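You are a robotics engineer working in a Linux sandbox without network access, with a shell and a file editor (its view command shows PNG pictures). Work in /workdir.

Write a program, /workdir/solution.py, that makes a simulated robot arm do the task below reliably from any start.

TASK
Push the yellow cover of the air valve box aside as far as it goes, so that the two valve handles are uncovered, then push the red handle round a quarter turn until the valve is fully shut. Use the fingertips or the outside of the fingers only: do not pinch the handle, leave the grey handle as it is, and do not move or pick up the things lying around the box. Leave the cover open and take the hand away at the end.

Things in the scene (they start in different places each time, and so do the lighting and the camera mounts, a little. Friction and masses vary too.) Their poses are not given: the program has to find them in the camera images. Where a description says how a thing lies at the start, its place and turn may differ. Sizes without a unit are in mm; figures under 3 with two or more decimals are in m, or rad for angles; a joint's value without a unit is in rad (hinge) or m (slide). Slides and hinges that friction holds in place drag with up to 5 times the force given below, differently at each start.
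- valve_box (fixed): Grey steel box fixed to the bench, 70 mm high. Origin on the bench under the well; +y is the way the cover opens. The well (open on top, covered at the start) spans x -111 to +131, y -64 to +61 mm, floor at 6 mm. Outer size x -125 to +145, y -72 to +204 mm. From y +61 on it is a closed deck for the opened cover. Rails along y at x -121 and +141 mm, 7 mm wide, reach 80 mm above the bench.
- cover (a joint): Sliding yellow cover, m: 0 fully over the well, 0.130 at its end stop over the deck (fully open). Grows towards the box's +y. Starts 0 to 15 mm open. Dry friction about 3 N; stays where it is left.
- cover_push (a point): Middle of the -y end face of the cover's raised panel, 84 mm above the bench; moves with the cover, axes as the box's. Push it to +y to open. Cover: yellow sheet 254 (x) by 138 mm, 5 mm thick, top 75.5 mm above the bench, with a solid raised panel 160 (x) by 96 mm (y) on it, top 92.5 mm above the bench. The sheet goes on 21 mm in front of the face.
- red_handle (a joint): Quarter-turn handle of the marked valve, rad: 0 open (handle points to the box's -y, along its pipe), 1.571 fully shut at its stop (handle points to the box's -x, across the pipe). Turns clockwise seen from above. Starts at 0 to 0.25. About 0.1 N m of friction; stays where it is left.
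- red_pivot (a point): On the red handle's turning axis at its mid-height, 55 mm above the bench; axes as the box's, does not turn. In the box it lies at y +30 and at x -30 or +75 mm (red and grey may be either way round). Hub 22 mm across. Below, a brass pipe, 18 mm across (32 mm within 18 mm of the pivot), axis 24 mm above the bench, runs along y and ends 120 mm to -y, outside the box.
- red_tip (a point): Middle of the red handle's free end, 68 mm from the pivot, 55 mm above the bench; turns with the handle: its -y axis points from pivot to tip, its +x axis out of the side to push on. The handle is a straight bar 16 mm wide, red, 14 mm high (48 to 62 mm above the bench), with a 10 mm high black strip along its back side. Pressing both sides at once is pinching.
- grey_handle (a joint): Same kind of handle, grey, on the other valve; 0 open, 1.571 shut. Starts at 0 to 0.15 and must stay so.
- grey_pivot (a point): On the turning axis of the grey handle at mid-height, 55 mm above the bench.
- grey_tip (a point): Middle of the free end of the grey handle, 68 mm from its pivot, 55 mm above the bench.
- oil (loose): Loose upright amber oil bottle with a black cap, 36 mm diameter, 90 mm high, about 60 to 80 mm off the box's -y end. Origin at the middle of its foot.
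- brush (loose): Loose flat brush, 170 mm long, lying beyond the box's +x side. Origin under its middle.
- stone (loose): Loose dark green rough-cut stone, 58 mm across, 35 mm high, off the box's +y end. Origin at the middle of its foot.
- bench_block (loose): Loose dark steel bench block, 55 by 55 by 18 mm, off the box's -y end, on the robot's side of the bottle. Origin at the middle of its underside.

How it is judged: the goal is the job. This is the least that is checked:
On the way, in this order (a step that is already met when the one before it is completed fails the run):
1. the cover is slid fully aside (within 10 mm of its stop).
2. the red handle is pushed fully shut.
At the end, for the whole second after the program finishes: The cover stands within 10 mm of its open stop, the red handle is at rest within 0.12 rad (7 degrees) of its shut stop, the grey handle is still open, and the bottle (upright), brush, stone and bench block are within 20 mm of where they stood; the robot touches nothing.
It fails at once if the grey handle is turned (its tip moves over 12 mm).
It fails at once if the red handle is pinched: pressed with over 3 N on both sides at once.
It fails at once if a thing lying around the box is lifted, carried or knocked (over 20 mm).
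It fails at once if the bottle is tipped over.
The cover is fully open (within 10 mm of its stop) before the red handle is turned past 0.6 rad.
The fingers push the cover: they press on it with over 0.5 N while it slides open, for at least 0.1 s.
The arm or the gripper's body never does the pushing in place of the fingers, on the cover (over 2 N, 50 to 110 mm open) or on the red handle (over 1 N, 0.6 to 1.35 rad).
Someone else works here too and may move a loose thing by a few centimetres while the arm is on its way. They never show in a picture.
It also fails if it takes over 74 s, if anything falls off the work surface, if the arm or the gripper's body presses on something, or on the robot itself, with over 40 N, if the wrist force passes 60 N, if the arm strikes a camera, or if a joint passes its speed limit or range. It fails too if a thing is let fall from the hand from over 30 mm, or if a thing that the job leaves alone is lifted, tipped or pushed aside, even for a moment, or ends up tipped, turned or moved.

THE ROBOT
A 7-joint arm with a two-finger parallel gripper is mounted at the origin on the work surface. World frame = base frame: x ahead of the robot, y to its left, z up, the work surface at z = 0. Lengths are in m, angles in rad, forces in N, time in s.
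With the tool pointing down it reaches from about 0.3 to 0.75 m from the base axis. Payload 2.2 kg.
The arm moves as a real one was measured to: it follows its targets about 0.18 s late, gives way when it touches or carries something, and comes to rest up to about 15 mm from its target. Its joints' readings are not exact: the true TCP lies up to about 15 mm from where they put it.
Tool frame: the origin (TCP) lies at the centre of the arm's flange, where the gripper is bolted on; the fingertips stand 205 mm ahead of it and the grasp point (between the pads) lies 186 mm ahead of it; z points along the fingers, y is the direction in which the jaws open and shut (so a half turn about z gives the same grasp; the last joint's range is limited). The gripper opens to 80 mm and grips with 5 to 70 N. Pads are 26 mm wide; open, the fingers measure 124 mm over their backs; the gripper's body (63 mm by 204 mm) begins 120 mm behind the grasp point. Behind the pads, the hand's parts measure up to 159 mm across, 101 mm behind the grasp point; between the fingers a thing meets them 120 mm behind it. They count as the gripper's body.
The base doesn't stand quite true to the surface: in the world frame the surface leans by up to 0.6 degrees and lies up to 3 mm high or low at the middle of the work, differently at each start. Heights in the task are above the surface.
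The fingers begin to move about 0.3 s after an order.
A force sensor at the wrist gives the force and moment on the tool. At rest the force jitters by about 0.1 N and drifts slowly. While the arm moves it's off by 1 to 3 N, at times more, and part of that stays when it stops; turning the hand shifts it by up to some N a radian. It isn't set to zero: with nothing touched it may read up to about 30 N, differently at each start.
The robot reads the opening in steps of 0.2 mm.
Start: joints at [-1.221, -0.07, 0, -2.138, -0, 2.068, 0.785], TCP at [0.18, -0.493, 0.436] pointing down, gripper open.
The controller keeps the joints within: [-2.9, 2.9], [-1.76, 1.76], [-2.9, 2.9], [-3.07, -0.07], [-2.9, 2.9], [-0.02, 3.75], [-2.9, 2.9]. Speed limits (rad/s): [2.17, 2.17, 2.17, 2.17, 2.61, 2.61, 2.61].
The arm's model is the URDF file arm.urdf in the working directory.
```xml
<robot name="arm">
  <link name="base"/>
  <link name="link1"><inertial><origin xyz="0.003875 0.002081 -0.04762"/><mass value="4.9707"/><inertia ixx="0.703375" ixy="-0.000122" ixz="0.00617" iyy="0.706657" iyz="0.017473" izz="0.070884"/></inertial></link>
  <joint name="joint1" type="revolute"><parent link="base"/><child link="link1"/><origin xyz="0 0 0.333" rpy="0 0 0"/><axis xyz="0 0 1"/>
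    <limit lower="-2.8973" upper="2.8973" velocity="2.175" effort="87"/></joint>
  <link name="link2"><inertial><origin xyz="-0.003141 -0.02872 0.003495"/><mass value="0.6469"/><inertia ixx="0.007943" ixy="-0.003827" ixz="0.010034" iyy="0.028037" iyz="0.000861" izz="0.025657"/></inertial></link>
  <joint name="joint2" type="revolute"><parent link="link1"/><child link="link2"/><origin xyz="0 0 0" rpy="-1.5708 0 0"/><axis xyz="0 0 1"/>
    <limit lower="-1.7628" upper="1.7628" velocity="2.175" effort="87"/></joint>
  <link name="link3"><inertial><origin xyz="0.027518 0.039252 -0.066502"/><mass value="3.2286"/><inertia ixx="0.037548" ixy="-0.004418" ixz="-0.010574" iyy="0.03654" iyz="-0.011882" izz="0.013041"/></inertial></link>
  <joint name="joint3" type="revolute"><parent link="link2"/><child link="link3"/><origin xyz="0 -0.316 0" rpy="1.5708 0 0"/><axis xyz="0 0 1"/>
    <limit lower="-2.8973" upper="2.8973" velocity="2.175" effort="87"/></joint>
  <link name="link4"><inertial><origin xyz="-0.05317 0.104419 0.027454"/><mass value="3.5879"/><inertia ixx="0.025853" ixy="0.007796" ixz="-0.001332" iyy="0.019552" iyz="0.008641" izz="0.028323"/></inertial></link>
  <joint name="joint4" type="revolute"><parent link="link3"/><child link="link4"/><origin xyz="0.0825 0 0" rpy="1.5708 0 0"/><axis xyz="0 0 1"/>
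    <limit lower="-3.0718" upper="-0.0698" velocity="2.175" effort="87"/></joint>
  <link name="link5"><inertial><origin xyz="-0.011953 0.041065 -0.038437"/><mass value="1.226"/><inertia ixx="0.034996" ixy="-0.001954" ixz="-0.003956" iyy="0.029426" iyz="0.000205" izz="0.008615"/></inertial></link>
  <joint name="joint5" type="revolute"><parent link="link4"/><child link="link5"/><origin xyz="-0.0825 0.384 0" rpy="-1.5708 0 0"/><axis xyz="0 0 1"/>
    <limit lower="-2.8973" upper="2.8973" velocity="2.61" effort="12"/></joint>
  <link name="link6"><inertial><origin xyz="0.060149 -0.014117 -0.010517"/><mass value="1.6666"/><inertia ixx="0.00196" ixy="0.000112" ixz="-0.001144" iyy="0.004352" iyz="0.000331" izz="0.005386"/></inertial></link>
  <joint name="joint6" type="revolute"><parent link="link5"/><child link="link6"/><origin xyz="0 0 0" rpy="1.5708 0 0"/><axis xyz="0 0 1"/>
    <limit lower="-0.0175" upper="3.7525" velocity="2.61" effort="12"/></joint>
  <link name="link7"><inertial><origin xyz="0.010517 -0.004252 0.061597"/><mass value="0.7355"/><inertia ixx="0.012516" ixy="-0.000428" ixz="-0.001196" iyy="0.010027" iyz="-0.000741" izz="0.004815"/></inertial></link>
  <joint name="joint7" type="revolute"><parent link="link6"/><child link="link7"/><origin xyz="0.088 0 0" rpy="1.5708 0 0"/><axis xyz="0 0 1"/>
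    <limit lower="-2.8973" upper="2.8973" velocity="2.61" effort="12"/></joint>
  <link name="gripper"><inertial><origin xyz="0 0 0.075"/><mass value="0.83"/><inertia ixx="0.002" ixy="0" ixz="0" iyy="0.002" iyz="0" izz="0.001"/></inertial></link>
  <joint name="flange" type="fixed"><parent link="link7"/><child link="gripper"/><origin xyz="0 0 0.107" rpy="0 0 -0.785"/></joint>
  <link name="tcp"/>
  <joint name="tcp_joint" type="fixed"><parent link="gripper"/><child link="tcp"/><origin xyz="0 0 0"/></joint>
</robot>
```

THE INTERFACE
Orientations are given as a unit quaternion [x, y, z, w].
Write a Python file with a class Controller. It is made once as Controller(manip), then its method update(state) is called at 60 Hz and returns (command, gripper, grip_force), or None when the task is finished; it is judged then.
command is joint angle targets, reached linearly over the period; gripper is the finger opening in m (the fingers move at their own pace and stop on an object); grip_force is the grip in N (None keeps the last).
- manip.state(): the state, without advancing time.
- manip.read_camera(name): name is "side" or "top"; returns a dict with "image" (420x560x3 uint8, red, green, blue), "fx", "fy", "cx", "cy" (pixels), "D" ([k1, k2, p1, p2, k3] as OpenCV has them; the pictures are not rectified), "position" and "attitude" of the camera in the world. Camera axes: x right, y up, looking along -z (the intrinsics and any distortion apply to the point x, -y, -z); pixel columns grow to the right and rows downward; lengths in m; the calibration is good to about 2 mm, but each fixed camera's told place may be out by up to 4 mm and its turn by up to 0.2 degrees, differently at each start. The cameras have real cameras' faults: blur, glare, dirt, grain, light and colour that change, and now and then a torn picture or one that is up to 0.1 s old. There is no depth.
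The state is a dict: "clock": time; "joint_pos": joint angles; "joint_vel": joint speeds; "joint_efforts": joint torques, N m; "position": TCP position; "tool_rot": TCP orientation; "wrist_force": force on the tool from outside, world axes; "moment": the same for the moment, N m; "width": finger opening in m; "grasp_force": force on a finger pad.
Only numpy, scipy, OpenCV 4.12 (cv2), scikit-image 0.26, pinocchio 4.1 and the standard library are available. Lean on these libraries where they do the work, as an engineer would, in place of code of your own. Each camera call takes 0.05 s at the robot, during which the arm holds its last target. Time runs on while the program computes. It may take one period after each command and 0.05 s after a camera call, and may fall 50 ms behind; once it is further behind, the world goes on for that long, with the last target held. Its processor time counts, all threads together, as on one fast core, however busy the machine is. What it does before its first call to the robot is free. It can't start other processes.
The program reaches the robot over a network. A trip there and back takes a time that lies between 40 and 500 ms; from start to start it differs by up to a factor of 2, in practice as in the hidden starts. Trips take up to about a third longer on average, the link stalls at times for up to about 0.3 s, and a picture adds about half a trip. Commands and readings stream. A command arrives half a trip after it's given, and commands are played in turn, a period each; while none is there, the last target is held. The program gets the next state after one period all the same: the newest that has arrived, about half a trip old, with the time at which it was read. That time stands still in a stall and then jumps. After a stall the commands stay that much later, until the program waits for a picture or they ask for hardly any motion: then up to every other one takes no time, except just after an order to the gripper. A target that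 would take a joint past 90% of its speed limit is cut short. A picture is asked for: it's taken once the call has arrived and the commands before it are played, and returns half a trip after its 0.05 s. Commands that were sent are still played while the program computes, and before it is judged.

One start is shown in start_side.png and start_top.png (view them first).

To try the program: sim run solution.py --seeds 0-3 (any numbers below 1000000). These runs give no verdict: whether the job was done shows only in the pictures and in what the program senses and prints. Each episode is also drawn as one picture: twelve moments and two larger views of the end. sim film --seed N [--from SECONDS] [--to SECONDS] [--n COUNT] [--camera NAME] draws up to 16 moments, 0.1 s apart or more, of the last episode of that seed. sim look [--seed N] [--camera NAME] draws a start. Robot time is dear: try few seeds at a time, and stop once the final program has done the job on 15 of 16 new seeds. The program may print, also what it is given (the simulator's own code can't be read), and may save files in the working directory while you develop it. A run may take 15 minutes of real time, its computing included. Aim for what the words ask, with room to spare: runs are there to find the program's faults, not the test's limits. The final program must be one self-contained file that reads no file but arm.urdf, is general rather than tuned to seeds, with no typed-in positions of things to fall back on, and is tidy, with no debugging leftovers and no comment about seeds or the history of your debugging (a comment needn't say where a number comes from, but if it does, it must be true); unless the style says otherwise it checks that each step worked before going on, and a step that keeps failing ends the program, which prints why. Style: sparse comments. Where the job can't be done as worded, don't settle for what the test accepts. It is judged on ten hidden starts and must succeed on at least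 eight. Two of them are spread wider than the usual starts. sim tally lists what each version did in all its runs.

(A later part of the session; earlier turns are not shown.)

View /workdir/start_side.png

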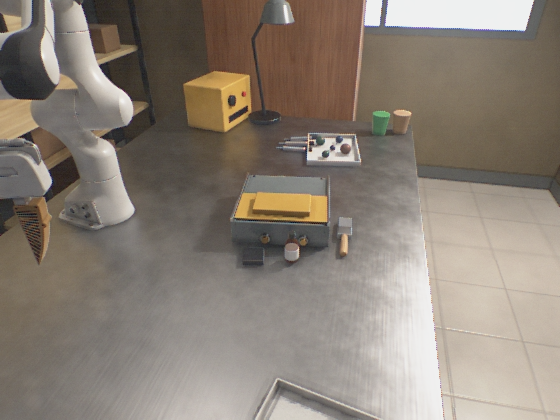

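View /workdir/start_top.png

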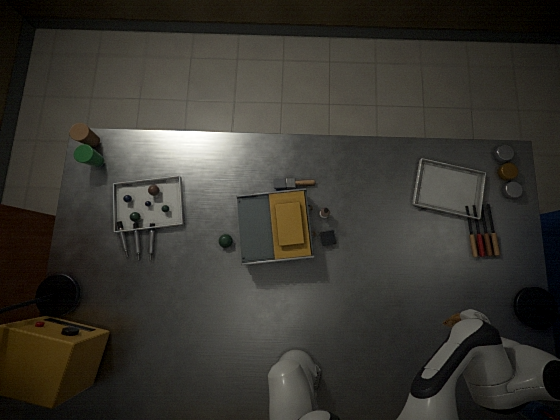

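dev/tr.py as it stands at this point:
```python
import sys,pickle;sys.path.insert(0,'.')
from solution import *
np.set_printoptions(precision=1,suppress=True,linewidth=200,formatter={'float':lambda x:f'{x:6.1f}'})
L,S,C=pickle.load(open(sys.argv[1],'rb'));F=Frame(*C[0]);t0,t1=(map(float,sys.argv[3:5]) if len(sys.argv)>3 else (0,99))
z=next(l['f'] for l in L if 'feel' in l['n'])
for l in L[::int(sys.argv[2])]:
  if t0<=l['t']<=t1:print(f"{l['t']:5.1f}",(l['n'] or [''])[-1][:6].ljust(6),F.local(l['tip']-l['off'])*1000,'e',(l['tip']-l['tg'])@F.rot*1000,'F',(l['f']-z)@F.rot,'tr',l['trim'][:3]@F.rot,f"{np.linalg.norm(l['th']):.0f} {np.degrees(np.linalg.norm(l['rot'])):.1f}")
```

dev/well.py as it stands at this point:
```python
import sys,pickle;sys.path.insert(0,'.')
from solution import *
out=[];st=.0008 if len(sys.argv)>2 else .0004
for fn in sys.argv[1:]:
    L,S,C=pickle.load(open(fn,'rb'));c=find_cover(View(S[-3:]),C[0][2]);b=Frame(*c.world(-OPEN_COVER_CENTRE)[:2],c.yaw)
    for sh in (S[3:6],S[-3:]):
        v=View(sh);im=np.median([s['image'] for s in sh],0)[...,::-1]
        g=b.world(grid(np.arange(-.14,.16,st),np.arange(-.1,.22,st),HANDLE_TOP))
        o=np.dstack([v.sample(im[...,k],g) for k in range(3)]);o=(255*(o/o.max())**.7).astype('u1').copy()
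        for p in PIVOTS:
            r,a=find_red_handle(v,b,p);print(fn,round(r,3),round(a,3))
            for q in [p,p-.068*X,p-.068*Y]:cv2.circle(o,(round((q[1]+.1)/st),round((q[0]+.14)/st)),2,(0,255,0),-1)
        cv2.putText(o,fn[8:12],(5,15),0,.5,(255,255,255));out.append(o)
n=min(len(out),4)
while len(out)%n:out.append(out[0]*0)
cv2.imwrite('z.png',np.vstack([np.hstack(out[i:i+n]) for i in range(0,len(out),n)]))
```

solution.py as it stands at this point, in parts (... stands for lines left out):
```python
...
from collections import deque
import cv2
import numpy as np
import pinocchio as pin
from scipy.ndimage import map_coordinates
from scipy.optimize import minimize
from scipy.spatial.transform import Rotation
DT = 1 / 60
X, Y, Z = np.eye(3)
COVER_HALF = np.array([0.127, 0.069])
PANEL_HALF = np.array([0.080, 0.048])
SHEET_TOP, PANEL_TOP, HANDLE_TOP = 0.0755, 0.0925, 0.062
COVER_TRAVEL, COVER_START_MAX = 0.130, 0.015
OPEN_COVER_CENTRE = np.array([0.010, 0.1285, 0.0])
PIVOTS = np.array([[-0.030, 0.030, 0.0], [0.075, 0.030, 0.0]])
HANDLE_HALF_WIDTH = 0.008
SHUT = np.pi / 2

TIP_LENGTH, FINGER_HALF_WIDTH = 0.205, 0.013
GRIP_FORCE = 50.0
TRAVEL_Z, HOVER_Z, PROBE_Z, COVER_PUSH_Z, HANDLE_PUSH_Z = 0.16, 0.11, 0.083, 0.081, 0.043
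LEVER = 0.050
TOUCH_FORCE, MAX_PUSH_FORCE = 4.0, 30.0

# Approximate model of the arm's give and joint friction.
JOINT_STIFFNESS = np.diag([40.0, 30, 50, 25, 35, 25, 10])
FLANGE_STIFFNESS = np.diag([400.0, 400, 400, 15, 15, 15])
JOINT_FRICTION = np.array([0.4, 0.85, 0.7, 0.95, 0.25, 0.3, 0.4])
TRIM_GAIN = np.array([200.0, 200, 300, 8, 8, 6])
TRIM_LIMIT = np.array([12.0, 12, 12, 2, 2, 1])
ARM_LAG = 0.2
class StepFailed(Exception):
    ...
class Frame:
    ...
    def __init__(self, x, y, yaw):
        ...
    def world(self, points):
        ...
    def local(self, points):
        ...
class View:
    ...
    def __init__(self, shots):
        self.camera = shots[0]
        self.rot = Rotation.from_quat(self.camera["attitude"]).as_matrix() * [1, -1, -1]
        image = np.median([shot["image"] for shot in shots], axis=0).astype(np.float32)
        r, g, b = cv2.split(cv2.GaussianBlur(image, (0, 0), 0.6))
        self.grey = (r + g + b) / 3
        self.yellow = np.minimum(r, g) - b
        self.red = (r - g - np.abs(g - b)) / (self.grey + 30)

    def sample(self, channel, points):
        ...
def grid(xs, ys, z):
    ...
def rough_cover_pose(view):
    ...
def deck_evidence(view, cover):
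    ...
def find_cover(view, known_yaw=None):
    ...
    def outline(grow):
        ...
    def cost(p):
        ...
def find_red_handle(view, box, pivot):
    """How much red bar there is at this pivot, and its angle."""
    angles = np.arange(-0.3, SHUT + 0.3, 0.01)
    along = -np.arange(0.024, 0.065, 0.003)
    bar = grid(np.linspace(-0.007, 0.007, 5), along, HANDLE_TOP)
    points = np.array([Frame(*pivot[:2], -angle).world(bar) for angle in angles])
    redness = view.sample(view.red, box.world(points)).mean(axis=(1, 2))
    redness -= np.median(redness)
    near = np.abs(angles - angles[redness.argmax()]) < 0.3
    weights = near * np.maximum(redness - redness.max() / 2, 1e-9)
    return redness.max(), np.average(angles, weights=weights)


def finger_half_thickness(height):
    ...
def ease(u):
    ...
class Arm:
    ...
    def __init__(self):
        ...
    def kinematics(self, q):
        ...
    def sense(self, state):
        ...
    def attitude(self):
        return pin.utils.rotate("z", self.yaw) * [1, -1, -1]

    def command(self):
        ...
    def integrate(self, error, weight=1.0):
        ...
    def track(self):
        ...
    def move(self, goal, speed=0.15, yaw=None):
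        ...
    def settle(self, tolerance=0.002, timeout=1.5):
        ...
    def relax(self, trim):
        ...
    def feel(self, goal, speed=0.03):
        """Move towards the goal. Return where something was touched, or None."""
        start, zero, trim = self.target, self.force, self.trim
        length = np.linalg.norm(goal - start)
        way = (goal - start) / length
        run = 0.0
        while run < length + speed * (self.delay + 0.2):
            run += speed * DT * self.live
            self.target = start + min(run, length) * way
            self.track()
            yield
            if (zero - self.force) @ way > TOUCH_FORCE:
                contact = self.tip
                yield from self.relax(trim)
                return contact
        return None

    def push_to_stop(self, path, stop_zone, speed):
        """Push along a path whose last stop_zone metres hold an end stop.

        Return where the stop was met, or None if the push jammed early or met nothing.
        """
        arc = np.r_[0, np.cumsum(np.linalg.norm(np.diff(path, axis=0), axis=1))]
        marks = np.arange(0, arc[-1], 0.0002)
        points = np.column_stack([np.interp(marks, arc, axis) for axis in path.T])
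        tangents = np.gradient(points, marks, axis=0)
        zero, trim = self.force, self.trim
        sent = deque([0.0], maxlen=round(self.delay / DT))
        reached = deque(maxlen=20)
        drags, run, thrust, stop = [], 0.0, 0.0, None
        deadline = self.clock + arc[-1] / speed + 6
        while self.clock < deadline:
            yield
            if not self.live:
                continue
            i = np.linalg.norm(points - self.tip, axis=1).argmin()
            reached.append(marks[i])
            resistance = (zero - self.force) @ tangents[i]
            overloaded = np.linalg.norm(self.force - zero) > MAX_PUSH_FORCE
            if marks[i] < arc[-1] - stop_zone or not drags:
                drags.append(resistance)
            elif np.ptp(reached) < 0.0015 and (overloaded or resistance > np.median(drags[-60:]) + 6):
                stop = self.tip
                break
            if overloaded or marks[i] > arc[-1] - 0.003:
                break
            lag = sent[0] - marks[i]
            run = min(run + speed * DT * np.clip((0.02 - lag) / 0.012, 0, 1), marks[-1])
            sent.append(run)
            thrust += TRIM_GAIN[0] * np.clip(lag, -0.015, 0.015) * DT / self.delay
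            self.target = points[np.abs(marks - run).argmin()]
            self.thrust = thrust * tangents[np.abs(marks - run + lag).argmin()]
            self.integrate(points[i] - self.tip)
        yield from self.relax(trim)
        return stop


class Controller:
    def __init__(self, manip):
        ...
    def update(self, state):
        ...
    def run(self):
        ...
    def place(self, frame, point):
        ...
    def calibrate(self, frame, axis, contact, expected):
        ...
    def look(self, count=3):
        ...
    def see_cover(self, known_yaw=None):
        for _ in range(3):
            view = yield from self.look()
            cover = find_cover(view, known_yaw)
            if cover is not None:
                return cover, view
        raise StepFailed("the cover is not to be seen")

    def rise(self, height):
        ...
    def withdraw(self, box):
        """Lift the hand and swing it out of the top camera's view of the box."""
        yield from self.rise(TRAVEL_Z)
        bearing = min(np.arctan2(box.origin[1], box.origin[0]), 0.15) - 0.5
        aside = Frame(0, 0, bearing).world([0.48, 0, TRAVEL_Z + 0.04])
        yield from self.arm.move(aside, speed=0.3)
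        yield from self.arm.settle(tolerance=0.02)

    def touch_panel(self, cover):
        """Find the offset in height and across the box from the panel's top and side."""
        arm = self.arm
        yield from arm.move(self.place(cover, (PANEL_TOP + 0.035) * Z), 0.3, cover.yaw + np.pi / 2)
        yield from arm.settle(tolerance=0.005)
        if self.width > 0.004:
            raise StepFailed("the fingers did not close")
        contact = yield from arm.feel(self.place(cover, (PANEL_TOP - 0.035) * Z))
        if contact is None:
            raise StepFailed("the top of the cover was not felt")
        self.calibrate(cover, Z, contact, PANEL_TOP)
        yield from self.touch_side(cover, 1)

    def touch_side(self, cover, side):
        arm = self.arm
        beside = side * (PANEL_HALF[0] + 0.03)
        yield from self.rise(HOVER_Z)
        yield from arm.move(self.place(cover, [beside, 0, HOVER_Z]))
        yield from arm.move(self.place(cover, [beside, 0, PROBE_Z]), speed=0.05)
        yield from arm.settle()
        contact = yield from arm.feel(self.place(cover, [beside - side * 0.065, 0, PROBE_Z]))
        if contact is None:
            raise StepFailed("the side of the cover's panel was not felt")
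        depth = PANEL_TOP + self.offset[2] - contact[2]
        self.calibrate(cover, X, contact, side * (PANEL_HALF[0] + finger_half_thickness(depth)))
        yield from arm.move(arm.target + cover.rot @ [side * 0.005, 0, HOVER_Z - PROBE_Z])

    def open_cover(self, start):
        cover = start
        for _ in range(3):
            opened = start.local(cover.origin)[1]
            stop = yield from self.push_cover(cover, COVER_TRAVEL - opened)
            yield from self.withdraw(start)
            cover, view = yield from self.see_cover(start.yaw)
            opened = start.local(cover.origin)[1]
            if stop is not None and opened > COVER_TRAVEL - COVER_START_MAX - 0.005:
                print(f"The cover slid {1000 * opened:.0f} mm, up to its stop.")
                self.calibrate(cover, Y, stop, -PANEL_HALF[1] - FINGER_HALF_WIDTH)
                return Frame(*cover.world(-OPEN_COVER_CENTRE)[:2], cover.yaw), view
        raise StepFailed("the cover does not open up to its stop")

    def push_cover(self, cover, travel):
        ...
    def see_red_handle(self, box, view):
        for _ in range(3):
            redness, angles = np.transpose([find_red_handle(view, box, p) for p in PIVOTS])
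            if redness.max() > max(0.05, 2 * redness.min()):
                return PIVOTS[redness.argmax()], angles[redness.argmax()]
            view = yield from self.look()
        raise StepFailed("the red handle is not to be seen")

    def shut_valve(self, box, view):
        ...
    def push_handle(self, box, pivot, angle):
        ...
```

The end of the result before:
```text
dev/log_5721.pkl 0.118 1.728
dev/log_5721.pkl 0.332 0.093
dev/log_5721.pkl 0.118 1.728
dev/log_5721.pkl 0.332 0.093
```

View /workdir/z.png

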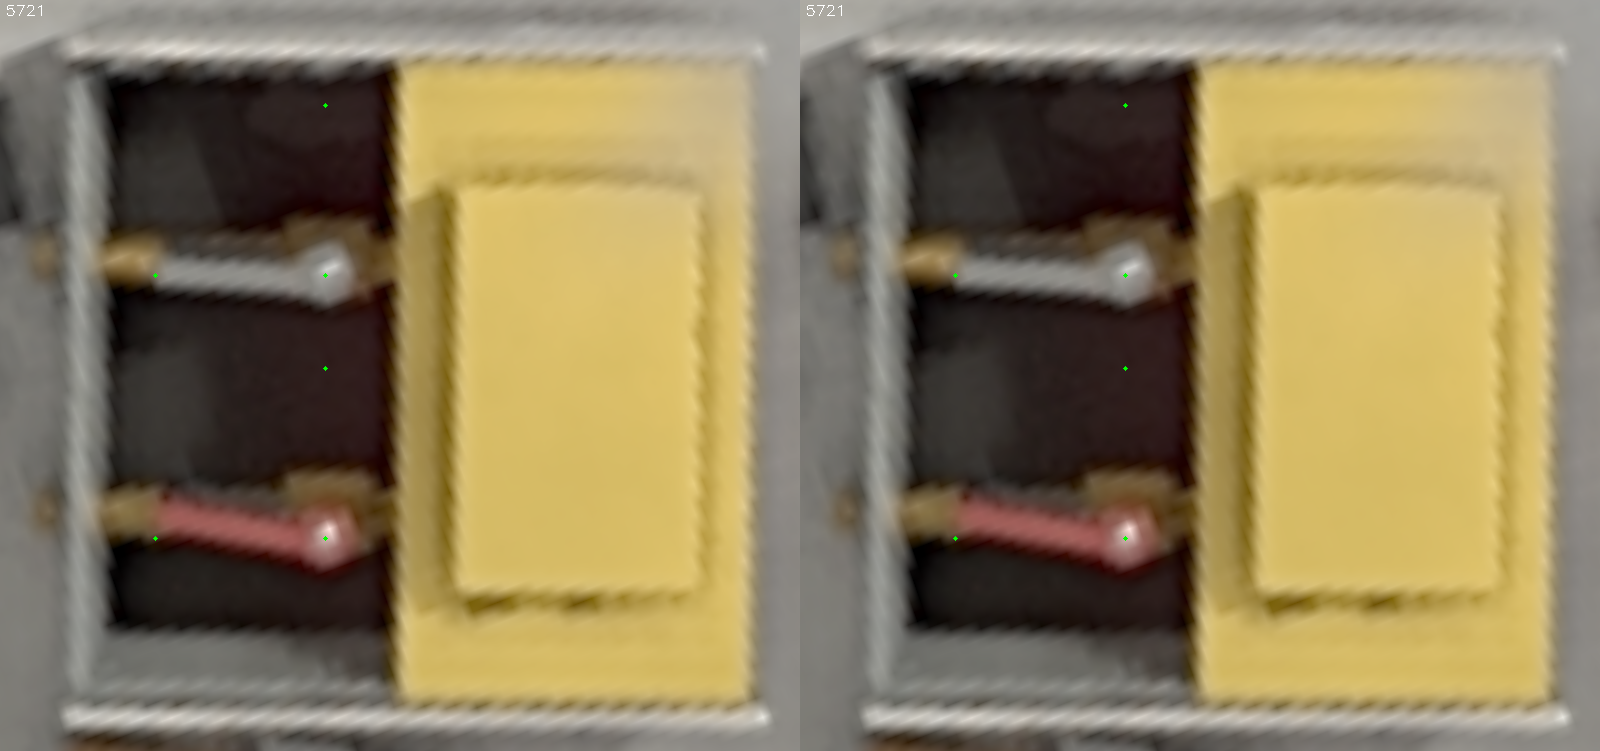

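```bash
cd /workdir; python3 - <<'E'
s=open('solution.py').read()
s=s.replace("self.red = (r - g - np.abs(g - b)) / (self.grey + 30)","self.red = np.maximum(r - g - np.abs(g - b), 0)")
s=s.replace("    bar = grid(np.linspace(-0.007, 0.007, 5), along, HANDLE_TOP)","    bar = grid(np.linspace(-0.005, 0.008, 5), along, HANDLE_TOP)  # Leaves out the black strip.")
s=s.replace("max(0.05, 2 * redness.min())","max(5, 2 * redness.min())")
open('solution.py','w').write(s)
E
cat solution.py dev/tail.py > dev/try.py; sim run dev/try.py --seeds 0-1; for f in $(ls -t dev/log*|head -2); do python3 dev/tr.py $f 15 24 38; done; python3 dev/well.py $(ls -t dev/log*|head -2)
```

View /workdir/z.png

```text
seed 0: ran (38.29 s, 0.09 s of it while the program computed)
  peaks (forces smoothed over 0.04 s; joint_speed as a share of its limit): {'wrist_N': 26.7, 'joint_speed': 0.38}
  printed:
    t0.8 cover [ 572.1 -142.     0. ] -21.6 delay 0.35
    t5.4 off [0.  0.  9.4] contact [ 0.   0.1 92.5]
    t9.7 off [6.4 0.  9.4] contact [85.6 -1.5 84.5]
    t22.1 cover [616.3 -30.3   0. ] -21.6 delay 0.37
    The cover slid 120 mm, up to its stop.
    t22.1 off [ 6.4 -1.9  9.4] contact [  0.1 -61.   81.7]
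    red [(4.66, 1.737), (36.281, 0.151)]
    red [(4.905, 1.739), (43.239, 1.539)]
    The red handle is seen at 1.54 rad.
    Done: the cover is open and the red valve is shut.
    dev/log_5721.pkl
seed 1: ran (42.64 s, 0.08 s of it while the program computed)
  peaks (forces smoothed over 0.04 s; joint_speed as a share of its limit): {'wrist_N': 27.53, 'joint_speed': 0.44}
  printed:
    t1.3 cover [573.1 155.7   0. ] 3.0 delay 0.46
    t6.6 off [0.  0.  7.4] contact [ 0.3  0.4 92.5]
    t10.9 off [13.8  0.   7.4] contact [85.6 -0.8 84.4]
    t25.2 cover [566.6 270.6   0. ] 3.0 delay 0.48
    The cover slid 115 mm, up to its stop.
    t25.2 off [13.8 -3.5  7.4] contact [ -0.4 -61.   81.1]
    red [(3.174, 1.749), (23.7, 0.094)]
    red [(3.279, 1.748), (29.654, 1.548)]
    The red handle is seen at 1.55 rad.
    Done: the cover is open and the red valve is shut.
    dev/log_5730.pkl
seed 0 drawn, picture: /workdir/pics/film_4_0.png
seed 1 drawn, picture: /workdir/pics/film_4_1.png
2 run
 25.4 move   [-150.1 -312.1  193.1] e [  -7.6  -13.0    3.1] F [  -0.5   -0.0    0.3] tr [  -0.5    0.1   -0.0] 0 0.6
 25.7 move   [-150.0 -312.0  193.1] e [ -46.5  -55.6   13.2] F [  -0.5   -0.0    0.3] tr [  -0.6    0.2   -0.1] 0 0.6
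 25.9 move   [-144.1 -299.9  190.9] e [ -96.6 -104.9   25.5] F [  -0.6   -0.7    0.7] tr [  -0.6    0.2   -0.1] 0 0.9
 26.2 move   [-109.9 -256.7  183.0] e [-121.9 -126.9   33.0] F [   0.0   -1.0    0.0] tr [  -0.6    0.2   -0.1] 0 1.2
 26.4 move   [ -64.0 -202.4  171.7] e [-125.7 -127.1   34.5] F [  -1.2   -0.3   -0.8] tr [  -0.6    0.2   -0.1] 0 1.4
 26.7 move   [   2.6 -128.3  154.2] e [ -85.5  -81.9   23.8] F [  -0.9    0.5   -0.6] tr [  -0.5    0.2   -0.1] 0 1.5
 26.8 move   [  27.4 -100.6  146.8] e [ -62.1  -55.7   25.5] F [  -1.8   -0.3    1.0] tr [  -0.5    0.2   -0.1] 0 1.5
 27.2 move   [  79.4  -45.5  129.3] e [ -10.1   -0.6   32.2] F [  -0.4    0.9    0.6] tr [  -0.3    0.3   -0.2] 0 1.2
 27.4 settle [  84.4  -43.6  124.9] e [  -5.0    1.3   32.4] F [  -0.6    0.1    0.8] tr [  -0.1    0.2   -0.2] 0 1.0
 27.7 settle [  86.6  -43.2  106.7] e [  -2.8    1.6   14.2] F [  -0.1   -0.1    1.1] tr [   0.1    0.2   -1.0] 0 1.0
 27.9 settle [  88.2  -42.9   90.7] e [  -1.3    1.9   -1.8] F [  -0.6    0.0   -0.3] tr [   0.3    0.0   -1.4] 0 1.0
 28.2 settle [  88.6  -43.0   90.1] e [  -0.8    1.9   -2.4] F [  -0.3    0.2    0.5] tr [   0.4   -0.2   -1.0] 0 0.9
 28.4 settle [  88.9  -43.4   90.1] e [  -0.5    1.4   -2.4] F [  -0.3   -0.1    0.3] tr [   0.5   -0.4   -0.7] 0 0.8
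 28.7 settle [  89.4  -44.0   90.3] e [  -0.0    0.9   -2.2] F [  -0.5   -0.2    0.4] tr [   0.5   -0.5   -0.3] 0 0.7
 28.9 settle [  89.9  -44.3   90.4] e [   0.4    0.5   -2.1] F [  -0.4   -0.0    0.4] tr [   0.5   -0.5    0.0] 0 0.6
 29.2 settle [  90.2  -44.5   90.4] e [   0.7    0.3   -2.1] F [  -0.4    0.1    0.2] tr [   0.4   -0.6    0.3] 0 0.5
 29.4 feel   [  90.3  -44.7   90.5] e [   0.9    0.2    2.5] F [  -0.4    0.2    0.3] tr [   0.3   -0.6    0.6] 0 0.5
 29.6 feel   [  90.4  -44.7   90.5] e [   0.9    0.1   10.0] F [  -0.4    0.1    0.3] tr [   0.2   -0.6    0.9] 0 0.5
 29.9 feel   [  90.8  -44.7   90.5] e [   1.3    0.2   17.5] F [  -0.3    0.0    0.5] tr [   0.2   -0.6    1.0] 0 0.4
 30.2 feel   [  90.8  -44.6   85.2] e [   1.3    0.2   19.7] F [  -0.7    0.2    0.5] tr [   0.1   -0.6    0.5] 0 0.4
 30.4 feel   [  90.5  -44.6   76.7] e [   1.0    0.2   18.7] F [   0.1    0.1    0.4] tr [  -0.0   -0.7    0.0] 0 0.4
 30.7 feel   [  89.9  -44.6   68.2] e [   0.4    0.2   17.7] F [  -0.3    0.1    0.9] tr [  -0.1   -0.7   -0.4] 0 0.4
 30.9 feel   [  89.3  -44.7   59.9] e [  -0.2    0.2   16.9] F [  -0.6   -0.3    0.6] tr [  -0.1   -0.7   -0.6] 0 0.4
 31.2 feel   [  88.9  -44.7   51.7] e [  -0.6    0.2    8.7] F [  -0.3   -0.0    0.1] tr [  -0.0   -0.7   -0.8] 0 0.4
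 31.4 feel   [  88.6  -44.7   44.5] e [  -0.8    0.2    1.5] F [  -0.7    0.1    0.9] tr [   0.0   -0.7   -1.0] 0 0.4
 31.7 push_t [  88.8  -44.7   42.4] e [   0.6    0.5   -0.6] F [  -0.5   -0.0    0.4] tr [   0.1   -0.7   -1.0] 0 0.4
 31.9 push_t [  88.9  -44.7   42.4] e [   8.3    1.9   -0.6] F [  -0.6    0.0    0.5] tr [   0.1   -0.8   -0.9] 0 0.4
 32.2 push_t [  88.4  -45.0   41.8] e [  15.4    1.9   -1.2] F [  -0.4   -0.0    0.4] tr [   0.1   -0.8   -0.8] 0 0.3
 32.4 push_t [  83.4  -46.0   41.0] e [  17.7    0.0   -2.0] F [  -0.5    0.3    0.2] tr [   0.1   -0.8   -0.5] 0 0.4
 32.7 push_t [  77.9  -46.5   41.9] e [  19.5   -2.5   -1.1] F [   0.7   -0.2    0.0] tr [   0.1   -0.8   -0.2] 1 0.4
 32.9 push_t [  76.5  -46.7   44.4] e [  24.3   -5.3    1.4] F [   3.1   -0.1    0.9] tr [   0.1   -0.9   -0.3] 1 0.9
 33.2 push_t [  75.0  -46.6   46.7] e [  25.8   -6.9    3.7] F [   5.1   -0.8    0.6] tr [   0.1   -0.9   -0.7] 3 1.7
 33.4 push_t [  69.8  -46.3   47.0] e [  21.4   -7.0    4.0] F [   5.8   -2.0    0.8] tr [   0.1   -0.9   -1.3] 4 1.7
 33.7 push_t [  62.3  -45.3   46.6] e [  15.5   -7.1    3.6] F [   5.7   -1.8    2.3] tr [   0.1   -0.9   -1.9] 6 1.3
 33.9 push_t [  57.8  -44.1   46.2] e [  14.9   -8.8    3.2] F [   5.8   -2.0    3.6] tr [   0.1   -0.9   -2.4] 7 1.0
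 34.2 push_t [  52.8  -42.1   45.9] e [  14.8  -11.4    2.9] F [   5.6   -3.0    4.5] tr [   0.1   -0.9   -2.9] 8 0.7
 34.4 push_t [  46.6  -38.5   45.5] e [  13.3  -13.7    2.5] F [   5.0   -4.4    5.2] tr [   0.2   -0.9   -3.3] 9 0.4
 34.7 push_t [  38.7  -31.9   45.2] e [   9.1  -13.6    2.2] F [   4.3   -5.2    6.2] tr [   0.2   -0.8   -3.7] 9 0.4
 34.9 push_t [  31.6  -23.3   44.3] e [   4.8  -12.1    1.3] F [   3.9   -6.4    4.8] tr [   0.2   -0.8   -4.0] 9 0.6
 35.2 push_t [  25.4  -14.7   40.7] e [   0.2  -10.6   -2.3] F [   2.3   -6.7    3.5] tr [   0.4   -0.8   -3.9] 9 1.0
 35.4 push_t [  23.0   -6.7   39.3] e [  -2.2  -10.2   -3.7] F [   0.9   -7.4    3.1] tr [   0.6   -0.7   -3.4] 9 1.0
 35.7 push_t [  23.1   -6.7   39.4] e [  -2.0  -17.6   -3.6] F [  -1.3  -10.9    3.2] tr [   0.9   -0.6   -2.8] 8 0.8
 35.9 relax  [  23.1   -6.4   39.4] e [  -2.1  -24.4   -3.6] F [  -1.9  -13.8    3.9] tr [   1.1   -0.6   -2.3] 9 0.9
 36.2 relax  [  23.1   -6.2   39.5] e [  -0.2   -2.5   -0.3] F [  -3.0  -17.2    4.0] tr [   0.2   -0.7   -1.2] 1 0.9
 36.4 move   [  23.2   -6.3   39.5] e [   0.1    4.1   -1.3] F [  -3.2  -17.4    3.2] tr [   0.1   -0.7   -1.0] 0 1.0
 36.7 move   [  24.1   -7.8   38.9] e [   1.0    6.6   -4.8] F [  -1.0   -0.3    0.7] tr [   0.1   -0.7   -1.0] 0 0.8
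 36.9 move   [  24.6  -11.4   38.9] e [   1.4    3.0  -28.4] F [  -0.9    0.1    0.2] tr [  -0.0   -0.6   -0.9] 0 0.7
 37.2 move   [  26.7  -15.7   43.5] e [   3.6   -1.3  -63.2] F [  -0.3    0.0   -0.1] tr [  -0.1   -0.6   -0.8] 0 0.7
 37.4 move   [  26.5  -15.7   65.6] e [   3.4   -1.3  -78.1] F [  -0.2    1.8    0.2] tr [  -0.1   -0.6   -0.8] 0 0.6
 37.7 move   [  26.5  -15.7  106.6] e [   3.4   -1.2  -53.4] F [   0.2    1.1    0.8] tr [  -0.1   -0.5   -0.7] 0 0.7
 37.9 move   [  25.3  -15.9  145.4] e [  14.6   19.5  -16.9] F [  -0.5   -0.4    1.5] tr [  -0.2   -0.5   -0.7] 0 0.7
 24.1 settle [  80.3  -37.3  120.5] e [  -6.7    3.3   28.0] F [  -0.7    0.4   -0.2] tr [   0.7    0.3   -1.1] 0 1.0
 24.4 settle [  84.6  -37.0   91.5] e [  -2.4    3.6   -1.0] F [  -0.3   -0.1    0.2] tr [   1.0   -0.0   -1.6] 0 0.9
 24.7 settle [  85.1  -37.0   89.2] e [  -1.9    3.6   -3.3] F [  -0.2    0.4    0.4] tr [   1.2   -0.5   -1.0] 0 0.9
 24.9 settle [  85.7  -37.9   89.3] e [  -1.3    2.8   -3.2] F [  -0.3    0.4    0.2] tr [   1.5   -0.9   -0.3] 0 0.7
 25.2 settle [  86.7  -39.2   89.6] e [  -0.3    1.4   -2.9] F [  -0.1   -0.0    0.3] tr [   1.6   -1.2    0.3] 0 0.6
 25.5 settle [  87.7  -40.3   89.8] e [   0.7    0.3   -2.7] F [  -0.3    0.3    0.1] tr [   1.5   -1.3    0.9] 0 0.6
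 25.7 settle [  88.1  -40.9   89.9] e [   1.1   -0.3   -2.6] F [  -0.2    0.2    0.3] tr [   1.4   -1.3    1.4] 0 0.5
 26.0 feel   [  88.1  -41.0   90.0] e [   1.1   -0.4    2.0] F [  -0.1    0.2    0.4] tr [   1.3   -1.3    1.9] 0 0.5
 26.2 feel   [  88.2  -41.0   90.1] e [   1.2   -0.3    9.6] F [  -0.1    0.2    0.3] tr [   1.1   -1.2    2.3] 0 0.5
 26.5 feel   [  88.4  -41.0   89.9] e [   1.4   -0.3   16.9] F [   0.0    0.1    0.5] tr [   1.0   -1.2    1.9] 0 0.5
 26.7 feel   [  88.9  -40.9   84.0] e [   1.9   -0.3   18.5] F [  -0.4    0.5    0.5] tr [   0.9   -1.2    1.0] 0 0.5
 26.9 feel   [  88.7  -40.9   75.7] e [   1.7   -0.3   17.7] F [  -0.4    0.5    0.1] tr [   0.7   -1.1    0.2] 0 0.4
 27.2 feel   [  87.7  -40.9   65.0] e [   0.7   -0.3    9.5] F [  -0.2    0.1    0.2] tr [   0.7   -1.1   -0.0] 0 0.3
 27.5 feel   [  87.5  -40.9   61.8] e [   0.5   -0.3   13.8] F [  -0.1    0.2    0.4] tr [   0.6   -1.1   -0.7] 0 0.3
 27.7 feel   [  86.9  -40.9   56.7] e [  -0.1   -0.3   13.7] F [  -0.3    0.2    0.5] tr [   0.6   -1.1   -1.4] 0 0.4
 28.0 feel   [  86.1  -40.9   46.9] e [  -0.9   -0.3    3.9] F [   0.2   -0.3    0.2] tr [   0.7   -1.0   -2.1] 0 0.4
 28.2 feel   [  85.7  -40.9   40.9] e [  -1.3   -0.3   -2.1] F [  -0.0    0.3    0.0] tr [   0.8   -1.0   -2.1] 0 0.5
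 28.4 push_t [  85.7  -40.9   40.5] e [   5.6    0.8   -2.5] F [  -0.2    0.2    0.5] tr [   0.8   -1.0   -1.6] 0 0.5
 28.7 push_t [  85.7  -40.9   40.0] e [   7.2    0.9   -3.0] F [  -0.1    0.2    0.5] tr [   0.8   -1.0   -1.5] 0 0.4
 28.9 push_t [  84.5  -41.0   39.8] e [  13.4    0.8   -3.2] F [   0.1    0.3    0.4] tr [   0.8   -1.0   -0.9] 0 0.4
 29.2 push_t [  81.3  -41.1   40.6] e [  17.7   -0.6   -2.4] F [   0.6   -0.1    0.4] tr [   0.8   -1.0   -0.3] 0 0.3
 29.5 push_t [  75.9  -41.4   41.8] e [  19.1   -3.1   -1.2] F [   0.4    0.1    0.5] tr [   0.8   -1.1    0.1] 2 0.3
 29.7 push_t [  74.1  -41.4   44.8] e [  21.9   -5.2    1.8] F [   3.4   -0.1   -0.3] tr [   0.8   -1.2    0.0] 3 0.9
 29.9 push_t [  70.6  -41.4   46.7] e [  20.4   -6.2    3.7] F [   5.2   -0.2    0.0] tr [   0.8   -1.2   -0.6] 5 1.3
 30.1 push_t [  64.1  -40.6   46.4] e [  16.0   -6.8    3.4] F [   4.7   -1.4    1.7] tr [   0.8   -1.3   -1.3] 7 1.0
 30.5 push_t [  55.4  -38.2   45.7] e [  10.7   -6.7    2.7] F [   5.6   -0.9    2.6] tr [   0.8   -1.2   -1.6] 7 0.5
 30.7 push_t [  50.1  -35.7   45.4] e [  11.0   -9.2    2.4] F [   4.8   -1.7    3.7] tr [   0.8   -1.2   -2.1] 8 0.3
 31.0 push_t [  43.2  -30.7   45.1] e [   8.8   -9.9    2.1] F [   4.2   -3.6    4.7] tr [   0.9   -1.1   -2.5] 8 0.5
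 31.2 push_t [  35.9  -23.4   44.7] e [   5.4   -9.1    1.7] F [   3.7   -3.8    4.3] tr [   0.9   -1.1   -2.9] 9 0.8
 31.5 push_t [  30.5  -15.7   43.5] e [   3.0   -8.2    0.5] F [   2.4   -4.8    3.8] tr [   1.0   -1.1   -3.2] 8 0.9
 31.7 push_t [  27.0   -8.0   41.5] e [   1.4   -7.9   -1.5] F [   1.1   -4.7    3.1] tr [   1.0   -1.0   -3.0] 8 0.8
 31.8 push_t [  26.2   -4.8   41.1] e [   0.7   -9.1   -1.9] F [   1.1   -4.6    3.0] tr [   1.1   -1.0   -2.8] 8 0.8
 32.2 push_t [  25.8   -1.7   41.2] e [   0.3  -12.5   -1.8] F [  -1.0   -9.1    2.6] tr [   1.1   -1.0   -2.5] 8 0.4
 32.5 push_t [  25.8   -1.5   41.2] e [   0.2  -19.8   -1.8] F [  -1.5  -11.2    2.9] tr [   1.1   -1.0   -2.1] 8 0.5
 32.7 relax  [  25.8   -1.2   41.2] e [   0.1   -6.1   -0.6] F [  -2.0  -14.7    4.0] tr [   0.9   -1.0   -2.1] 3 0.6
 33.0 move   [  25.8   -1.5   41.2] e [   0.0    2.2   -0.8] F [  -2.8  -14.4    4.5] tr [   0.8   -1.0   -2.1] 0 0.7
 33.2 move   [  25.8   -2.7   40.5] e [   0.0    6.7   -3.8] F [   0.2    0.3    0.5] tr [   0.8   -0.9   -2.1] 0 0.7
 33.5 move   [  25.7   -6.4   40.0] e [  -0.1    3.0  -22.8] F [  -0.2    0.5    0.5] tr [   0.8   -0.9   -1.7] 0 0.7
 33.7 move   [  27.6  -10.4   44.2] e [   1.8   -1.0  -56.5] F [   0.3    0.4   -0.1] tr [   0.8   -1.0   -1.5] 0 0.6
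 34.0 move   [  28.8  -10.3   71.3] e [   3.0   -0.8  -68.0] F [   0.9   -0.1    0.6] tr [   0.8   -1.0   -1.4] 0 0.5
 34.2 move   [  29.0  -10.3  115.2] e [   3.2   -0.8  -44.4] F [   0.0   -0.4    0.0] tr [   0.8   -0.9   -1.2] 0 0.6
 34.5 move   [  27.9  -10.4  150.6] e [  13.2   15.0  -11.4] F [  -0.5   -0.3    0.8] tr [   0.7   -0.9   -1.0] 0 0.7
 34.7 move   [  26.7  -12.5  160.7] e [  49.1   66.0   -7.9] F [   0.1    0.8    0.9] tr [   0.6   -0.9   -1.0] 0 0.7
 35.0 move   [   8.6  -44.7  160.5] e [  79.6  103.6  -16.9] F [  -0.7    2.4    0.3] tr [   0.6   -0.9   -1.0] 0 0.6
 35.2 move   [ -33.1 -115.2  170.7] e [  83.0   97.8  -14.8] F [   2.1   -0.4    1.0] tr [   0.6   -0.9   -1.0] 0 1.1
 35.5 move   [ -85.2 -187.5  181.7] e [  57.4   63.4   -8.6] F [  -0.2   -0.8    0.3] tr [   0.6   -0.9   -1.0] 0 1.3
 35.7 settle [-127.5 -240.4  188.3] e [  17.2   13.5   -2.3] F [  -0.2   -0.4    0.5] tr [   0.5   -0.9   -0.9] 0 1.1
 36.8        [-145.1 -254.6  189.1] e [  -0.4   -0.7   -1.5] F [  -0.5   -0.4    0.6] tr [   0.4   -0.8   -0.9] 0 0.7
dev/log_5730.pkl 3.175 1.749
dev/log_5730.pkl 23.689 0.094
dev/log_5730.pkl 3.28 1.748
dev/log_5730.pkl 29.656 1.548
dev/log_5721.pkl 4.66 1.737
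dev/log_5721.pkl 36.272 0.151
dev/log_5721.pkl 4.905 1.739
dev/log_5721.pkl 43.24 1.539
```

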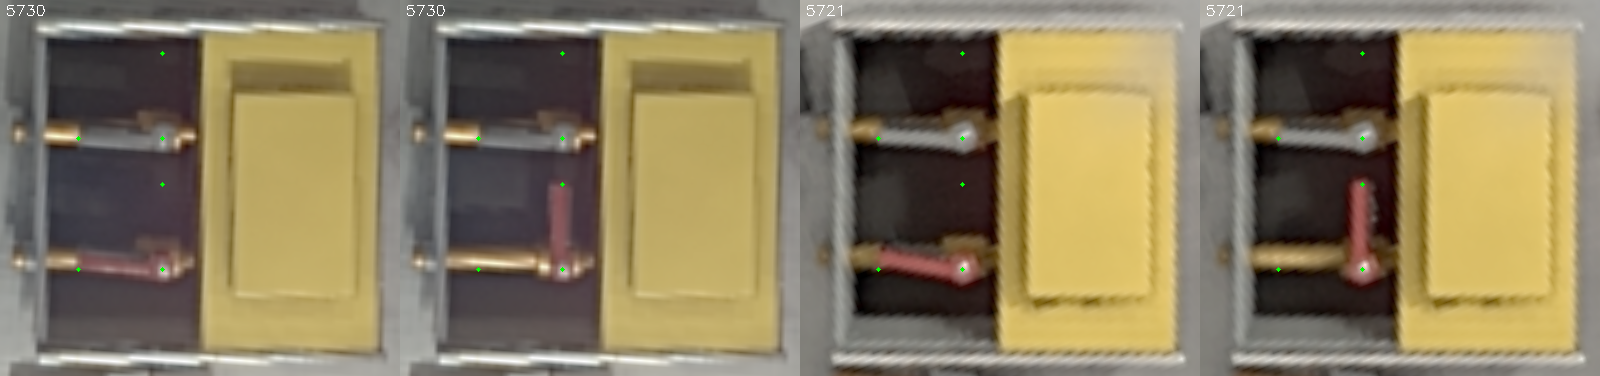

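```bash
cd /workdir; python3 - <<'E'
s=open('solution.py').read()
def rep(a,b):
    global s
    assert s.count(a)==1,a
    s=s.replace(a,b)
rep("TOUCH_FORCE, MAX_PUSH_FORCE = 4.0, 30.0\n","COVER_PUSH_X = -0.025\nTOUCH_FORCE, MAX_DRAG, STOP_FORCE, MAX_PUSH_FORCE = 4.0, 15.0, 6.0, 30.0\nUPRIGHT_REACH = 0.73\nLAST_RETRY_TIME = 54.0\n")
rep('''        return pin.utils.rotate("z", self.yaw) * [1, -1, -1]
''','''        """Fingers straight down, or leaning outwards where the arm would be overstretched."""
        radius = np.linalg.norm(self.target[:2])
        lean = 3 * max(radius - UPRIGHT_REACH, 0) * np.cross(self.target, Z) / radius
        return pin.exp3(lean) @ pin.utils.rotate("z", self.yaw) * [1, -1, -1]
''')
rep('''        run = 0.0
        while run < length + speed * (self.delay + 0.2):
            run += speed * DT * self.live
            self.target = start + min(run, length) * way
            self.track()
            yield
            if (zero - self.force) @ way > TOUCH_FORCE:
''','''        run, reached = 0.0, deque([0.0], maxlen=10)
        while reached[-1] < length - 0.002 and run < length + speed * (self.delay + 1.5):
            yield
            if not self.live:
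                continue
            run += speed * DT
            self.target = start + min(run, length) * way
            self.track()
            reached.append((self.tip - start) @ way)
            # The force reading wanders in motion: a light touch must also halt the fingers.
            limit = TOUCH_FORCE if np.ptp(reached) < 0.002 else 2.5 * TOUCH_FORCE
            if (zero - self.force) @ way > limit:
''')
rep('''        drags, run, thrust, stop = [], 0.0, 0.0, None
''','''        drags = deque([MAX_DRAG] * 60, maxlen=60)
        run, thrust, stop = 0.0, 0.0, None
''')
rep('''            if marks[i] < arc[-1] - stop_zone or not drags:
                drags.append(resistance)
            elif np.ptp(reached) < 0.0015 and (overloaded or resistance > np.median(drags[-60:]) + 6):
''','''            halted = np.ptp(reached) < 0.0015
            if marks[i] < arc[-1] - stop_zone:
                if resistance > 1 and not halted:
                    drags.append(resistance)
            elif halted and (overloaded or resistance > np.median(drags) + STOP_FORCE):
''')
a=s.index("    def touch_panel(");b=s.index("        beside = side *")
s=s[:a]+'''    def attempts(self):
        """Up to three tries, while there is time for another."""
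        for attempt in range(3):
            yield attempt
            if self.arm.clock > LAST_RETRY_TIME:
                return

    def touch_panel(self, cover):
        """Find the offset in height and across the box from the panel's top and side."""
        for _ in self.attempts():
            try:
                yield from self.touch_top(cover)
                yield from self.touch_side(cover)
                return
            except StepFailed as failure:
                print(f"Touching the cover failed: {failure}.")
                self.offset = np.zeros(3)
                yield from self.rise(TRAVEL_Z)
        raise StepFailed("the cover cannot be located by touch")

    def touch_top(self, cover):
        arm = self.arm
        above = self.place(cover, (PANEL_TOP + 0.035) * Z)
        yield from arm.move(above, speed=0.3, yaw=cover.yaw + np.pi / 2)
        yield from arm.settle(tolerance=0.005)
        if self.width > 0.004:
            raise StepFailed("the fingers did not close")
        contact = yield from arm.feel(above - 0.07 * Z)
        if contact is None:
            raise StepFailed("the top of the cover was not felt")
        self.calibrate(cover, Z, contact, PANEL_TOP)

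    def touch_side(self, cover):
        arm = self.arm
        side = -1 if np.linalg.norm(cover.origin) > 0.47 else 1  # Whichever is in easier reach.
'''+s[b:]
rep('''        cover = start
        for _ in range(3):''','''        cover = start
        for _ in self.attempts():''')
rep('''        for _ in range(3):
            stop = yield from self.push_handle''','''        for _ in self.attempts():
            stop = yield from self.push_handle''')
s=s.replace("[0, face ","[COVER_PUSH_X, face ")
open('solution.py','w').write(s)
E
cat solution.py dev/tail.py > dev/try.py; sim run dev/try.py --seeds 8,9,10,14,22;  python3 dev/well.py $(ls -t dev/log*|head -5)
```

View /workdir/z.png

```text
seed 8: ran (41.55 s, 0.09 s of it while the program computed)
  peaks (forces smoothed over 0.04 s; joint_speed as a share of its limit): {'wrist_N': 25.31, 'joint_speed': 0.45}
  printed:
    t0.9 cover [594.1 136.1   0. ] -3.8 delay 0.37
    t6.3 off [0.  0.  7.3] contact [ 0.7  0.3 92.5]
    t12.9 off [11.5  0.   7.3] contact [-85.7  -0.7  84.2]
    t26.8 cover [602.3 258.8   0. ] -3.9 delay 0.42
    The cover slid 123 mm, up to its stop.
    t26.8 off [11.5  5.8  7.3] contact [-27.1 -61.   81.3]
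    red [(29.96, 0.129), (0.711, 1.77)]
    red [(33.582, 1.536), (0.46, 1.857)]
    The red handle is seen at 1.54 rad.
    Done: the cover is open and the red valve is shut.
    dev/log_5940.pkl
seed 9: ran (37.68 s, 0.12 s of it while the program computed)
  peaks (forces smoothed over 0.04 s; joint_speed as a share of its limit): {'wrist_N': 22.85, 'joint_speed': 0.35}
  printed:
    t1.1 cover [ 475.8 -185.     0. ] -19.2 delay 0.41
    t5.9 off [0.  0.  7.4] contact [ 0.9  1.  92.5]
    t11.0 off [ 5.8 -0.   7.4] contact [-85.9  -0.6  83.8]
    t22.9 cover [518.  -64.1   0. ] -19.3 delay 0.45
    The cover slid 128 mm, up to its stop.
    t22.9 off [ 5.8 -3.8  7.4] contact [-24.1 -61.   80.1]
    red [(49.36, 0.056), (1.097, 1.792)]
    red [(47.171, 1.529), (0.499, -0.13)]
    The red handle is seen at 1.53 rad.
    Done: the cover is open and the red valve is shut.
    dev/log_4757.pkl
seed 10: ran (39.53 s, 0.1 s of it while the program computed)
  peaks (forces smoothed over 0.04 s; joint_speed as a share of its limit): {'wrist_N': 20.81, 'joint_speed': 0.32}
  printed:
    t1.4 cover [ 507.1 -173.3    0. ] -37.7 delay 0.47
    t6.3 off [0.  0.  8.3] contact [ 0.4  1.2 92.5]
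    t12.1 off [11.4 -0.   8.3] contact [-86.1   1.4  83.3]
    t24.1 cover [580.2 -78.8   0. ] -37.7 delay 0.47
    The cover slid 119 mm, up to its stop.
    t24.1 off [11.4  0.9  8.3] contact [-26.6 -61.   80.8]
    red [(2.79, 0.052), (44.936, 0.014)]
    red [(1.441, 0.054), (45.314, 1.544)]
    The red handle is seen at 1.54 rad.
    Done: the cover is open and the red valve is shut.
    dev/log_5071.pkl
seed 14: ran (38.47 s, 0.09 s of it while the program computed)
  peaks (forces smoothed over 0.04 s; joint_speed as a share of its limit): {'wrist_N': 29.94, 'joint_speed': 0.34}
  printed:
    t1.1 cover [510.5  -4.5   0. ] 31.7 delay 0.42
    t6.8 off [0.  0.  6.5] contact [ 1.4  0.3 92.5]
    t12.0 off [ 6.7 -0.   6.5] contact [-86.   -1.9  83.5]
    t24.6 cover [442.7 105.7   0. ] 31.5 delay 0.44
    The cover slid 129 mm, up to its stop.
    t24.6 off [ 6.7 -9.1  6.5] contact [-23.2 -61.   78.6]
    red [(26.193, 0.219), (0.56, 1.284)]
    red [(34.476, 1.531), (0.467, 1.146)]
    The red handle is seen at 1.53 rad.
    Done: the cover is open and the red valve is shut.
    dev/log_5105.pkl
seed 22: ran (43.5 s, 0.1 s of it while the program computed)
  peaks (forces smoothed over 0.04 s; joint_speed as a share of its limit): {'wrist_N': 28.32, 'joint_speed': 0.34}
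  printed:
    t1.4 cover [640.7 -60.    0. ] 6.9 delay 0.48
    t7.0 off [0.  0.  6.8] contact [ 0.2  0.6 92.5]
    t13.0 off [10.4  0.   6.8] contact [-85.8  -2.5  84. ]
    t27.5 cover [626.2  60.3   0. ] 6.8 delay 0.51
    The cover slid 121 mm, up to its stop.
    t27.5 off [10.4 -1.3  6.8] contact [-22.7 -61.   78.9]
    red [(41.77, 0.118), (0.745, -0.001)]
    red [(50.333, 1.539), (0.652, -0.008)]
    The red handle is seen at 1.54 rad.
    Done: the cover is open and the red valve is shut.
    dev/log_6407.pkl
seed 8 drawn, picture: /workdir/pics/film_9_8.png
seed 9 drawn, picture: /workdir/pics/film_9_9.png
seed 10 drawn, picture: /workdir/pics/film_9_10.png
seed 14 drawn, picture: /workdir/pics/film_9_14.png
seed 22 drawn, picture: /workdir/pics/film_9_22.png
5 run
dev/log_6407.pkl 41.772 0.123
dev/log_6407.pkl 0.749 0.003
dev/log_6407.pkl 50.341 1.54
dev/log_6407.pkl 0.656 -0.004
dev/log_5940.pkl 29.958 0.13
dev/log_5940.pkl 0.714 1.77
dev/log_5940.pkl 33.588 1.536
dev/log_5940.pkl 0.461 1.857
dev/log_5071.pkl 2.79 0.05
dev/log_5071.pkl 44.896 0.012
dev/log_5071.pkl 1.439 0.051
dev/log_5071.pkl 45.314 1.545
dev/log_5105.pkl 26.191 0.218
dev/log_5105.pkl 0.559 1.284
dev/log_5105.pkl 34.467 1.533
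dev/log_5105.pkl 0.467 1.147
dev/log_4757.pkl 49.352 0.058
dev/log_4757.pkl 1.101 1.792
dev/log_4757.pkl 47.182 1.53
dev/log_4757.pkl 0.499 -0.129
```

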